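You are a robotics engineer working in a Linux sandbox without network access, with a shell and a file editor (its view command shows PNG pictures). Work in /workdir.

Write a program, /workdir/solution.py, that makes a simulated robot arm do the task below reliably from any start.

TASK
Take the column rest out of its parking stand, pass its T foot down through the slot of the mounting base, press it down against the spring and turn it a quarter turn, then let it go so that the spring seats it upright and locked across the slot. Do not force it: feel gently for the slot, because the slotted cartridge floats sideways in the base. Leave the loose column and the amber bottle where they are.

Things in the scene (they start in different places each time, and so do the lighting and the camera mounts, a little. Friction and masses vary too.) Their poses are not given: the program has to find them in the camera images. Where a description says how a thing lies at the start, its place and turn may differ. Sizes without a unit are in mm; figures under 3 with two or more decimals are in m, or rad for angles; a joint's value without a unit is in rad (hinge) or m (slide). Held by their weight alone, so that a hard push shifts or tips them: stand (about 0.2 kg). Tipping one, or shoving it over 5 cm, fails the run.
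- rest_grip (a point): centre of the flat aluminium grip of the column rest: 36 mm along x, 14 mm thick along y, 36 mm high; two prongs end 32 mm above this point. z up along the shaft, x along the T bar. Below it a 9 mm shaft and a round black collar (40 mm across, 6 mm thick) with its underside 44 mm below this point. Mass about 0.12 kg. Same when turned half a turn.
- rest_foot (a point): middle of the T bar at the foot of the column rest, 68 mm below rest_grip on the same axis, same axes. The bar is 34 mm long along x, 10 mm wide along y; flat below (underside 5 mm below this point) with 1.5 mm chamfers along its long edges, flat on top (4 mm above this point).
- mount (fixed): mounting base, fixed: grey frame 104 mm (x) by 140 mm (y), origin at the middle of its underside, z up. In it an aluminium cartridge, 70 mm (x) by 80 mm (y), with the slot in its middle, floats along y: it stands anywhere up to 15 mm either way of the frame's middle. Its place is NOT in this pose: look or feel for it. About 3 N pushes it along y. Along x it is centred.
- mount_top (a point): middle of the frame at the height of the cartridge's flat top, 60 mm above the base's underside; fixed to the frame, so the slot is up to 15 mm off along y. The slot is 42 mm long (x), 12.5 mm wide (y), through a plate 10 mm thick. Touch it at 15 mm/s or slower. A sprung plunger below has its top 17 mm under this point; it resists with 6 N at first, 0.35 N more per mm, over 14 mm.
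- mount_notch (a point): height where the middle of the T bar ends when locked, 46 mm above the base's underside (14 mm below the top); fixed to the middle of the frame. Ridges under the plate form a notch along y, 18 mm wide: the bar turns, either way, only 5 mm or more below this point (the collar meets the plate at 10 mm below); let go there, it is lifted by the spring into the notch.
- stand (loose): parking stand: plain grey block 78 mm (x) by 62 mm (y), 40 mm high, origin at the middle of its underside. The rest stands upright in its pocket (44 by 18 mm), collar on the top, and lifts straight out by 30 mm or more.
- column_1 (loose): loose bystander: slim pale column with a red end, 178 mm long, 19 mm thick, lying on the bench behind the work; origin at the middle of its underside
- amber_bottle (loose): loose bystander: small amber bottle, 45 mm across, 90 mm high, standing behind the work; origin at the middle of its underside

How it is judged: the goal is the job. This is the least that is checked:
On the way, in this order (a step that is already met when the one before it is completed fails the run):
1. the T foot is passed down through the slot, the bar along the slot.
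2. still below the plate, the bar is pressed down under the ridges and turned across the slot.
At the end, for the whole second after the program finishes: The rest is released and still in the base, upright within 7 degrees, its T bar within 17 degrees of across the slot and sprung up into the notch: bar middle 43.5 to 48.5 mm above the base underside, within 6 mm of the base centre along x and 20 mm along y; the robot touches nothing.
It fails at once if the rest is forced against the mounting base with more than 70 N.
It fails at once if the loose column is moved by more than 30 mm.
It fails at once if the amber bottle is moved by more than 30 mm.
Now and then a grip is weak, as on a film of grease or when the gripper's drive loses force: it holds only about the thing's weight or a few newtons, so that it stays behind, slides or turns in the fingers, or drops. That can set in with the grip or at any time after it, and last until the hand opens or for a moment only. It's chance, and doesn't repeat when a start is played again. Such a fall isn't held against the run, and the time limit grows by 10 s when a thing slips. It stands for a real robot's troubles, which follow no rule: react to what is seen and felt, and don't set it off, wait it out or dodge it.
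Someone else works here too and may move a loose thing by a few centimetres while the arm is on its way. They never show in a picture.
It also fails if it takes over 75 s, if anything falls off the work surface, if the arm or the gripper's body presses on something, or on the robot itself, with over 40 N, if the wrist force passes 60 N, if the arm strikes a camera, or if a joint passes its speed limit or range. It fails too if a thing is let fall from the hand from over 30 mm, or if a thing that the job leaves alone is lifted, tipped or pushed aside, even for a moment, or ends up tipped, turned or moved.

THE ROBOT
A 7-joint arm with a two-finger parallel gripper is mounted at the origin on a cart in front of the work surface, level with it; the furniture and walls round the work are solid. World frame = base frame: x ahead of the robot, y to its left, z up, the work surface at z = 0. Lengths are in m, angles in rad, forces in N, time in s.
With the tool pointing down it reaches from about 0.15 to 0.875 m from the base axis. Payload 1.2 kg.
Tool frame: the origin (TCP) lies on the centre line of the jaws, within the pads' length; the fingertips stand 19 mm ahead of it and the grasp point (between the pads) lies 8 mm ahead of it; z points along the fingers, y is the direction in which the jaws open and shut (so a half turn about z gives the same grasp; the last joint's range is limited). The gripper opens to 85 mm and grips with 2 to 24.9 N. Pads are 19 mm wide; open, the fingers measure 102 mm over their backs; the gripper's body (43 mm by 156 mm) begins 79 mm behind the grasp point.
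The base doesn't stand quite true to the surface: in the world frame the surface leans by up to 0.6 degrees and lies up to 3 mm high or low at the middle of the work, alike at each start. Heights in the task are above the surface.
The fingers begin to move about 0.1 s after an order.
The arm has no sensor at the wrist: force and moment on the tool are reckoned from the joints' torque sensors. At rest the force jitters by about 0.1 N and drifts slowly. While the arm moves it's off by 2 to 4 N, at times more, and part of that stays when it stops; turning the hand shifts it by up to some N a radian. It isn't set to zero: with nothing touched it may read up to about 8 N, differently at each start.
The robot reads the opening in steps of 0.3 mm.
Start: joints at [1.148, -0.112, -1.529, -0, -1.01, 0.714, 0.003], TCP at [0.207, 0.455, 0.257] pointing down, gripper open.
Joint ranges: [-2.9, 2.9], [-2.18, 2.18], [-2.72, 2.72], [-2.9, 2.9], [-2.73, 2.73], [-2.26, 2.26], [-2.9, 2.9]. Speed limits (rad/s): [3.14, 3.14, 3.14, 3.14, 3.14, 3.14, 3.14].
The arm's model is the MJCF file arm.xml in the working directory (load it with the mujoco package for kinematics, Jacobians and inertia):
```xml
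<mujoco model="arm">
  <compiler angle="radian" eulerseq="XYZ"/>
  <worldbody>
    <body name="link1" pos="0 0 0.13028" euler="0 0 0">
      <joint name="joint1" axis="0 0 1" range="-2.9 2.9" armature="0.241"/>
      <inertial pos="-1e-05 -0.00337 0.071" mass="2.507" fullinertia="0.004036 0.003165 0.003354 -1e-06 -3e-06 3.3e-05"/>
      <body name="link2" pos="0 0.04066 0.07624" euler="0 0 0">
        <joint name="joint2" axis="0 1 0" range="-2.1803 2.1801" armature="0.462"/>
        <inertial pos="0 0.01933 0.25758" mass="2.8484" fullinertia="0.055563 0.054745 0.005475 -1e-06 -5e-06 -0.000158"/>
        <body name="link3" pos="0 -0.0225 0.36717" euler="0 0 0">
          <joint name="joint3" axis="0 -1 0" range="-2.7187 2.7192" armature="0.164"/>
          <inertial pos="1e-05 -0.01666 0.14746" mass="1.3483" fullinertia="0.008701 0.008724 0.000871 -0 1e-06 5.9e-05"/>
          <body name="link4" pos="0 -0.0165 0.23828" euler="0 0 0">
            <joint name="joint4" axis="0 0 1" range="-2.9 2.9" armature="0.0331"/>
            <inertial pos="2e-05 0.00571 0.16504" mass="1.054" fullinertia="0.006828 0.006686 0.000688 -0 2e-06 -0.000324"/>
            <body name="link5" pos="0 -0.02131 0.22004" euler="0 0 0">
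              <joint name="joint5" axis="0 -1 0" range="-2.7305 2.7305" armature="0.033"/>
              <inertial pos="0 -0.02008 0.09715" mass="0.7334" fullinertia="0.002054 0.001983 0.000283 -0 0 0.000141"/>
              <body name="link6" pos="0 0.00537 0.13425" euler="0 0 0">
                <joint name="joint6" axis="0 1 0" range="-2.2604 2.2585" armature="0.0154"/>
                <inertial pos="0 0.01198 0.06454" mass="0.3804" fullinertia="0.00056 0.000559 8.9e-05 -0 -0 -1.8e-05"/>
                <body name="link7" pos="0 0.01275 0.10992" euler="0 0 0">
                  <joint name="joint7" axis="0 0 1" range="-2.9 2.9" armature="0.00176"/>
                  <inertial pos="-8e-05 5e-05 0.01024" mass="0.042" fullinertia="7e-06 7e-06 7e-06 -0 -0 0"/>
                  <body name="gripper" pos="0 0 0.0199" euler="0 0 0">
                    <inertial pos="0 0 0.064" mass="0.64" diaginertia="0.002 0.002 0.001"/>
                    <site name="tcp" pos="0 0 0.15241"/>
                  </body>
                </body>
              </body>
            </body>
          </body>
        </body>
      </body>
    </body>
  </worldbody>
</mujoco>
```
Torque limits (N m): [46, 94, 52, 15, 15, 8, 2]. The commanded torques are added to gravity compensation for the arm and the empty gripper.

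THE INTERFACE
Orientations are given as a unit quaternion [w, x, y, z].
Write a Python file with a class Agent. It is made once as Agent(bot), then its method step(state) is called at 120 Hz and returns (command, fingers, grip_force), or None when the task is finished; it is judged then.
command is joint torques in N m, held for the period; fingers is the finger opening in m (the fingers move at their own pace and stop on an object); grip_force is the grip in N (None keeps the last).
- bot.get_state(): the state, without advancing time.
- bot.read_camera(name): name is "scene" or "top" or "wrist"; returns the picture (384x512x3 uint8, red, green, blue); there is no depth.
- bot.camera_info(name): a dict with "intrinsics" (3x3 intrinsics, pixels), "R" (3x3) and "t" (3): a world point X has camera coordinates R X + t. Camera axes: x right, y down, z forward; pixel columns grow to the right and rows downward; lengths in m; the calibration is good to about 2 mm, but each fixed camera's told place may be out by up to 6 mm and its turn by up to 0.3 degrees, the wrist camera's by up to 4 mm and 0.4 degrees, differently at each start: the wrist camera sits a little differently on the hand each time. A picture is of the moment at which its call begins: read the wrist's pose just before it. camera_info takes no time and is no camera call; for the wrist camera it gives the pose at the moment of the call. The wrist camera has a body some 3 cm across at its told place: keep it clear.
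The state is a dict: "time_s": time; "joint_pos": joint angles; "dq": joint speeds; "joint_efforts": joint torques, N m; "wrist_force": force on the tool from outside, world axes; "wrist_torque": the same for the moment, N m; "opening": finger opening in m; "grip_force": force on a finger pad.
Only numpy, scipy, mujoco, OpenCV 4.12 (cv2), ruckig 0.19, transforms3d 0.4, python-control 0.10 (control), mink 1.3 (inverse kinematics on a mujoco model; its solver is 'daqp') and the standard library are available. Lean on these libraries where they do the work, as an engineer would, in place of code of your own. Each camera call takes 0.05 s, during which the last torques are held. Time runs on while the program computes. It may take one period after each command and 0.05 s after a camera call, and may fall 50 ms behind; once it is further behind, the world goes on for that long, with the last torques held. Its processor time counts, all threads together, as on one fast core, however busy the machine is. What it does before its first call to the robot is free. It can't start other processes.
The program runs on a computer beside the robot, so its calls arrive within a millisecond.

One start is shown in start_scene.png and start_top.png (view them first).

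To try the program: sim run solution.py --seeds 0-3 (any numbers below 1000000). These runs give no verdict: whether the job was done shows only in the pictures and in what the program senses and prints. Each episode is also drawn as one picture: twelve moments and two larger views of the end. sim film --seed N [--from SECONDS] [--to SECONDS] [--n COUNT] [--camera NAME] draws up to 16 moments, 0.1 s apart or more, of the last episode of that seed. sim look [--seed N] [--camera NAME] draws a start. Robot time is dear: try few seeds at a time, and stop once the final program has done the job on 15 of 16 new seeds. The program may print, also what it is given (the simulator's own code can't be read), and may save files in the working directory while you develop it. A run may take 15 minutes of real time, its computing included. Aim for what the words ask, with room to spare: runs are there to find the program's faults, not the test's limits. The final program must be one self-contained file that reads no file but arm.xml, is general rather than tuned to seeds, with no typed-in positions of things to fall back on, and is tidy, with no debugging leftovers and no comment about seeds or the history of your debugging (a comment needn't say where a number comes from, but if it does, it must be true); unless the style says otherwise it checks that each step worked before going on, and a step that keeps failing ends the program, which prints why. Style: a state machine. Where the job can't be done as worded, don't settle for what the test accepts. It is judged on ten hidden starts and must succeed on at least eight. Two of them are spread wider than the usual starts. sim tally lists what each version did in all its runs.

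```bash
cd /workdir; ls -la; sim --help; nproc
```

View /workdir/start_scene.png

View /workdir/start_top.png

```text
total 608
drwxr-xr-x  3 agent agent   4096 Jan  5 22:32 .
drwxr-xr-x 23 root  root    4096 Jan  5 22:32 ..
-rw-r--r--  1 agent agent   2393 Jan  1  1970 arm.xml
drwxr-xr-x  2 agent agent   4096 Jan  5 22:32 pics
-rw-r--r--  1 agent agent 274610 Jan  1  1970 start_scene.png
-rw-r--r--  1 agent agent 326915 Jan  1  1970 start_top.png
usage: sim [-h] {run,look,film,tally} ...

positional arguments:
  {run,look,film,tally}

options:
  -h, --help            show this help message and exit
4
```

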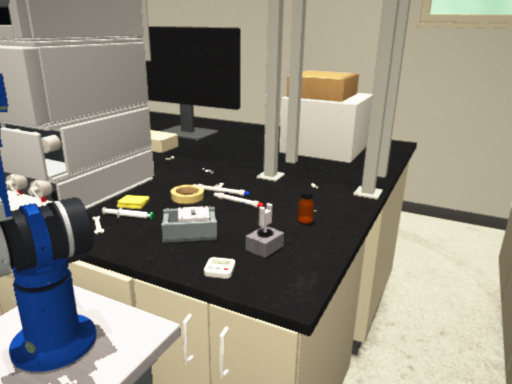

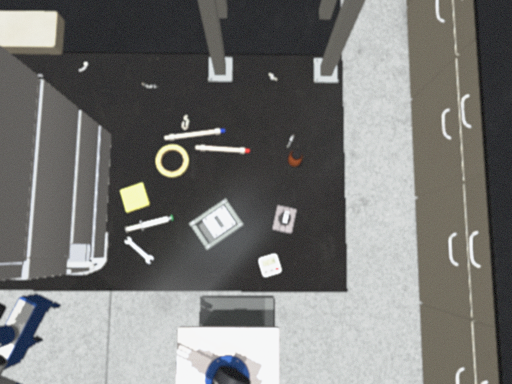

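```bash
cd /workdir; for c in run look film tally; do sim $c --help; done; ls pics; sim tally; python -c "import sys;print(sys.version)"; pip list 2>/dev/null
```

```bash
cd /workdir; for s in 1 2 3 4 5 6; do sim look --seed $s --camera top; done; sim look --seed 1 --camera wrist; sim look --seed 1; ls pics
```

```text
usage: sim run [-h] [--seeds SEEDS] [--film] program

positional arguments:
  program

options:
  -h, --help     show this help message and exit
  --seeds SEEDS
  --film
usage: sim look [-h] [--seed SEED] [--camera CAMERA]

options:
  -h, --help       show this help message and exit
  --seed SEED
  --camera CAMERA
usage: sim film [-h] [--seed SEED] [--from START] [--to STOP] [--n N]
                [--camera CAMERA]

options:
  -h, --help       show this help message and exit
  --seed SEED
  --from START
  --to STOP
  --n N
  --camera CAMERA
usage: sim tally [-h] [program]

positional arguments:
  program

options:
  -h, --help  show this help message and exit
no runs yet
3.13.15 (main, Aug  5 2026, 12:25:43) [GCC 15.3.0]
```

```text
picture: /workdir/pics/look_1.png
picture: /workdir/pics/look_2.png
picture: /workdir/pics/look_3.png
picture: /workdir/pics/look_4.png
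picture: /workdir/pics/look_5.png
picture: /workdir/pics/look_6.png
picture: /workdir/pics/look_7.png
picture: /workdir/pics/look_8.png
look_1.png
look_2.png
look_3.png
look_4.png
look_5.png
look_6.png
look_7.png
look_8.png
```

```bash
cd /workdir; python -c "
import cv2,numpy as np
I=[cv2.imread(f'pics/look_{i}.png') for i in range(1,9)]
print([i.shape for i in I])
cv2.imwrite('m.png',np.vstack([np.hstack(I[:3]),np.hstack(I[3:6])]))
"
```

View /workdir/m.png

View /workdir/pics/look_7.png

View /workdir/pics/look_8.png

```text
[(384, 512, 3), (384, 512, 3), (384, 512, 3), (384, 512, 3), (384, 512, 3), (384, 512, 3), (384, 512, 3), (384, 512, 3)]
```

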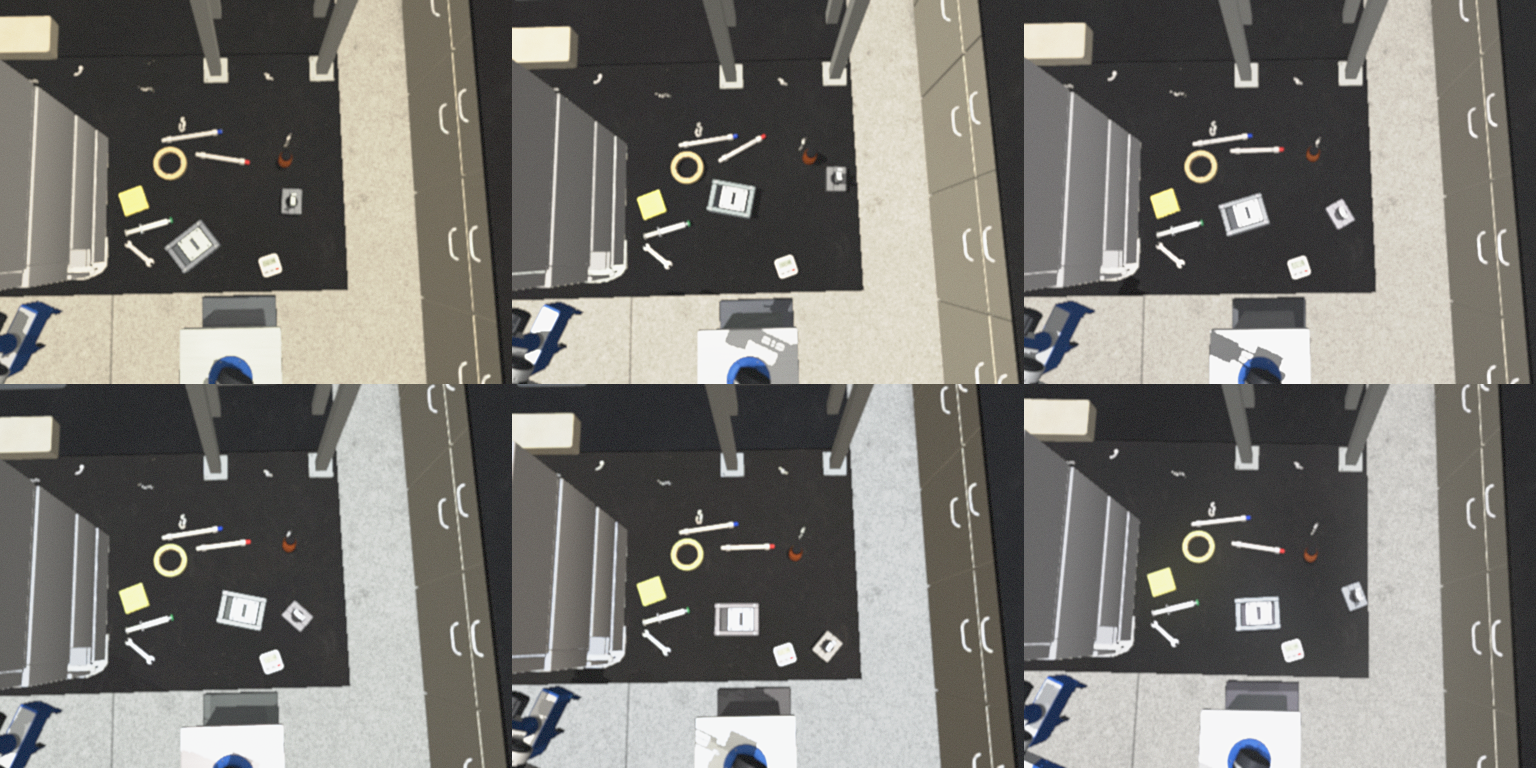

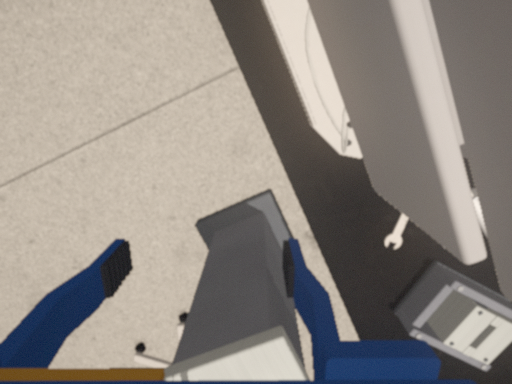

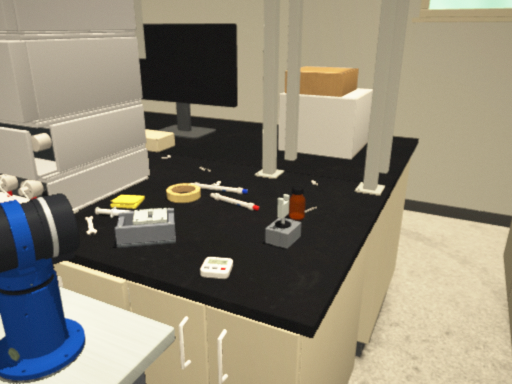

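```bash
cd /workdir; mkdir -p dev data; cat > dev/p0.py <<'E'
import numpy as np, mujoco, pickle
np.set_printoptions(precision=4,suppress=True)
class Agent:
    def __init__(s,bot):
        s.b=bot; s.n=0
        st=bot.get_state(); print(st)
        m=mujoco.MjModel.from_xml_path('arm.xml'); d=mujoco.MjData(m); d.qpos[:]=st['joint_pos']; mujoco.mj_forward(m,d)
        R=d.site_xmat[0].reshape(3,3); p=d.site_xpos[0]; print(p,R,d.xpos)
        for c in ['scene','top','wrist']:
            i=bot.camera_info(c); print(c,i); C=-np.array(i['R']).T@i['t']; print('C',C)
        print(R.T@(C-p), R.T@np.array(i['R']).T)
    def step(s,st):
        s.n+=1
        if s.n>5: print(st); return None
        return np.zeros(7),0.085,None
E
sim run dev/p0.py --seeds 1
```

```text
seed 1: ran (1.34 s)
  peaks (forces smoothed over 0.04 s; joint_speed as a share of its limit): {'wrist_N': 0.67, 'joint_speed': 0.05}
  printed:
    {'time_s': 0.0, 'joint_pos': array([ 1.1454, -0.1079, -1.5337,  0.0029, -1.0156,  0.7136,  0.0034]), 'dq': array([-0.0021, -0.0001,  0.0026,  0.002 ,  0.0014,  0.0019,  0.001 ]), 'joint_efforts': array([  0.7274, -12.7284,  16.5745,   0.2051,   2.224 ,  -0.43  ,
             0.2284]), 'wrist_force': array([ 0.004 , -4.0287, -1.3087]), 'wrist_torque': array([-0.0112, -0.0835,  0.2258]), 'grip_force': 0.0, 'opening': 0.084688}
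    [0.2053 0.4523 0.2529] [[-0.4153 -0.9096 -0.0081]
     [-0.9096  0.4154 -0.011 ]
     [ 0.0134  0.0028 -0.9999]] [[ 0.      0.      0.    ]
     [ 0.      0.      0.1303]
     [-0.037   0.0168  0.2065]
     [-0.0329 -0.0285  0.5716]
     [ 0.0795  0.1794  0.606 ]
     [ 0.1887  0.369   0.6377]
     [ 0.2192  0.4501  0.5351]
     [ 0.2067  0.4542  0.4252]
     [ 0.2066  0.4539  0.4053]]
    scene {'intrinsics': array([[429.6576,   0.    , 249.1625],
           [  0.    , 429.6576, 195.8433],
           [  0.    ,   0.    ,   1.    ]]), 'R': array([[ 0.4503, -0.8929,  0.0042],
           [-0.3209, -0.1662, -0.9324],
           [ 0.8333,  0.4185, -0.3613]]), 't': array([-0.344 ,  0.2489,  0.702 ])}
    C [-0.3502 -0.5596  0.4871]
    top {'intrinsics': array([[421.8549,   0.    , 258.6232],
           [  0.    , 421.8549, 191.933 ],
           [  0.    ,   0.    ,   1.    ]]), 'R': array([[-0.0192, -0.9998,  0.0103],
           [-0.9911,  0.0177, -0.1316],
           [ 0.1314, -0.0127, -0.9912]]), 't': array([-0.0805,  0.5736,  1.3063])}
    C [ 0.3953 -0.074   1.3712]
    wrist {'intrinsics': array([[299.4983,   0.    , 254.8177],
           [  0.    , 299.4983, 191.9983],
           [  0.    ,   0.    ,   1.    ]]), 'R': array([[ 0.9095, -0.4157, -0.0025],
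           [-0.3945, -0.8649,  0.3105],
           [-0.1312, -0.2814, -0.9506]]), 't': array([-0.0227,  0.4309,  0.5461])}
    C [0.2623 0.517  0.3852]
    [-0.0807 -0.0246 -0.1335] [[ 0.0004  0.9546  0.2978]
     [-1.      0.0004 -0.0002]
     [-0.0003 -0.2978  0.9546]]
    {'time_s': 0.0417, 'joint_pos': array([ 1.1454, -0.1078, -1.5339,  0.0029, -1.0154,  0.7111,  0.0034]), 'dq': array([-0.0013, -0.0013, -0.0006,  0.0004, -0.0016,  0.0011,  0.0005]), 'joint_efforts': array([  0.7675, -12.8248,  16.6175,   0.236 ,   2.2391,  -0.4181,
             0.2327]), 'wrist_force': array([ 0.1159, -3.6912, -1.6768]), 'wrist_torque': array([-0.0025, -0.0806,  0.2149]), 'grip_force': 0.0, 'opening': 0.084688}
seed 1 drawn, picture: /workdir/pics/film_1_1.png
1 run
```

```bash
cd /workdir; cat > dev/k.py <<'E'
import numpy as np, mujoco, mink, time
np.set_printoptions(precision=3,suppress=True,linewidth=150)
K=np.array([[421.8549,0,258.6232],[0,421.8549,191.933],[0,0,1]]);R=np.array([[-0.0192,-0.9998,0.0103],[-0.9911,0.0177,-0.1316],[0.1314,-0.0127,-0.9912]]);t=np.array([-0.0805,0.5736,1.3063])
def bp(u,v,z):
    C=-R.T@t;d=R.T@np.linalg.solve(K,[u,v,1]);return C+d*(z-C[2])/d[2]
for a in [(192,246,.06),(292,201,.04),(108,262,0),(100,275,0.1),(108,135,0),(347,288,0),(338,55,0),(100,290,0),(270,265,0),(285,160,.05),(216,82,0),(0,287,.5)]:print(a,bp(*a))
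m=mujoco.MjModel.from_xml_path('arm.xml');c=mink.Configuration(m)
q0=np.array([1.148,-0.112,-1.529,0,-1.01,0.714,0.003])
T=mink.FrameTask('tcp','site',1.,.3);P=mink.PostureTask(m,cost=np.array([0,1,1,5,1,1,0])*1e-2,gain=0.02);P.set_target(q0)
for p in [(.3,0,.25),(.35,.1,.09),(.45,0,.1),(.6,-.28,.09),(.3,-.2,.2),(.7,-.2,.1)]:
    c.update(q0*np.array([0,1,1,1,1,1,1]));T.set_target(mink.SE3.from_rotation_and_translation(mink.SO3.from_matrix(np.diag([-1.,1,-1])),np.array(p)))
    t0=time.time()
    for i in range(300): c.integrate_inplace(mink.solve_ik(c,[T,P],1,'daqp',damping=1e-9),1)
    M=np.zeros((7,7));mujoco.mj_forward(m,c.data);mujoco.mj_fullM(m,M,c.data.qM) if hasattr(c.data,'qM') else mujoco.mj_fullM(m,c.data,M)
    print(p,c.q,T.compute_error(c)*1e3,(time.time()-t0)/300,np.diag(M),1/np.diag(np.linalg.inv(M)))
print(mujoco.__version__)
E
python dev/k.py; python -c "
import cv2,numpy as np
I=[cv2.resize(cv2.imread(f'pics/look_{i}.png')[150:290,150:360],None,fx=3.5,fy=3.5,interpolation=cv2.INTER_CUBIC) for i in range(1,7)]
cv2.imwrite('m.png',np.vstack([np.hstack(I[:2]),np.hstack(I[2:4]),np.hstack(I[4:])]))"
```

View /workdir/m.png

```text
(192, 246, 0.06) [0.405 0.117 0.06 ]
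(292, 201, 0.04) [ 0.541 -0.197  0.04 ]
(108, 262, 0) [0.36  0.394 0.   ]
(100, 275, 0.1) [0.325 0.383 0.1  ]
(108, 135, 0) [0.777 0.406 0.   ]
(347, 288, 0) [ 0.263 -0.368  0.   ]
(338, 55, 0) [ 1.046 -0.373  0.   ]
(100, 290, 0) [0.273 0.417 0.   ]
(270, 265, 0) [ 0.34  -0.124  0.   ]
(285, 160, 0.05) [ 0.672 -0.177  0.05 ]
(216, 82, 0) [0.956 0.046 0.   ]
(0, 287, 0.5) [0.327 0.438 0.5  ]
Traceback (most recent call last):
  File "/workdir/dev/k.py", line 14, in <module>
    M=np.zeros((7,7));mujoco.mj_forward(m,c.data);mujoco.mj_fullM(m,M,c.data.qM) if hasattr(c.data,'qM') else mujoco.mj_fullM(m,c.data,M)
                                                  ~~~~~~~~~~~~~~~^^^^^^^^^^^^^^^
TypeError: mj_fullM(): incompatible function arguments. The following argument types are supported:
    1. (m: mujoco._structs.MjModel, d: mujoco._structs.MjData, dst: typing.Annotated[numpy.typing.NDArray[numpy.float64], "[m, n]", "flags.writeable", "flags.c_contiguous"]) -> None

Invoked with: <mujoco._structs.MjModel object at 0x7f53d6aa8430>, array([[0., 0., 0., 0., 0., 0., 0.],
       [0., 0., 0., 0., 0., 0., 0.],
       [0., 0., 0., 0., 0., 0., 0.],
       [0., 0., 0., 0., 0., 0., 0.],
       [0., 0., 0., 0., 0., 0., 0.],
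       [0., 0., 0., 0., 0., 0., 0.],
       [0., 0., 0., 0., 0., 0., 0.]]), array([ 0.55 ,  1.388, -0.029,  0.868, -0.41 , -0.   ,  0.124, -0.014,  0.011,  0.105,  0.123, -0.001,  0.1  ,  0.024,  0.003,  0.044, -0.045,
       -0.   , -0.024, -0.021, -0.   ,  0.003, -0.   ,  0.   , -0.   ,  0.   ,  0.   , -0.001])
```

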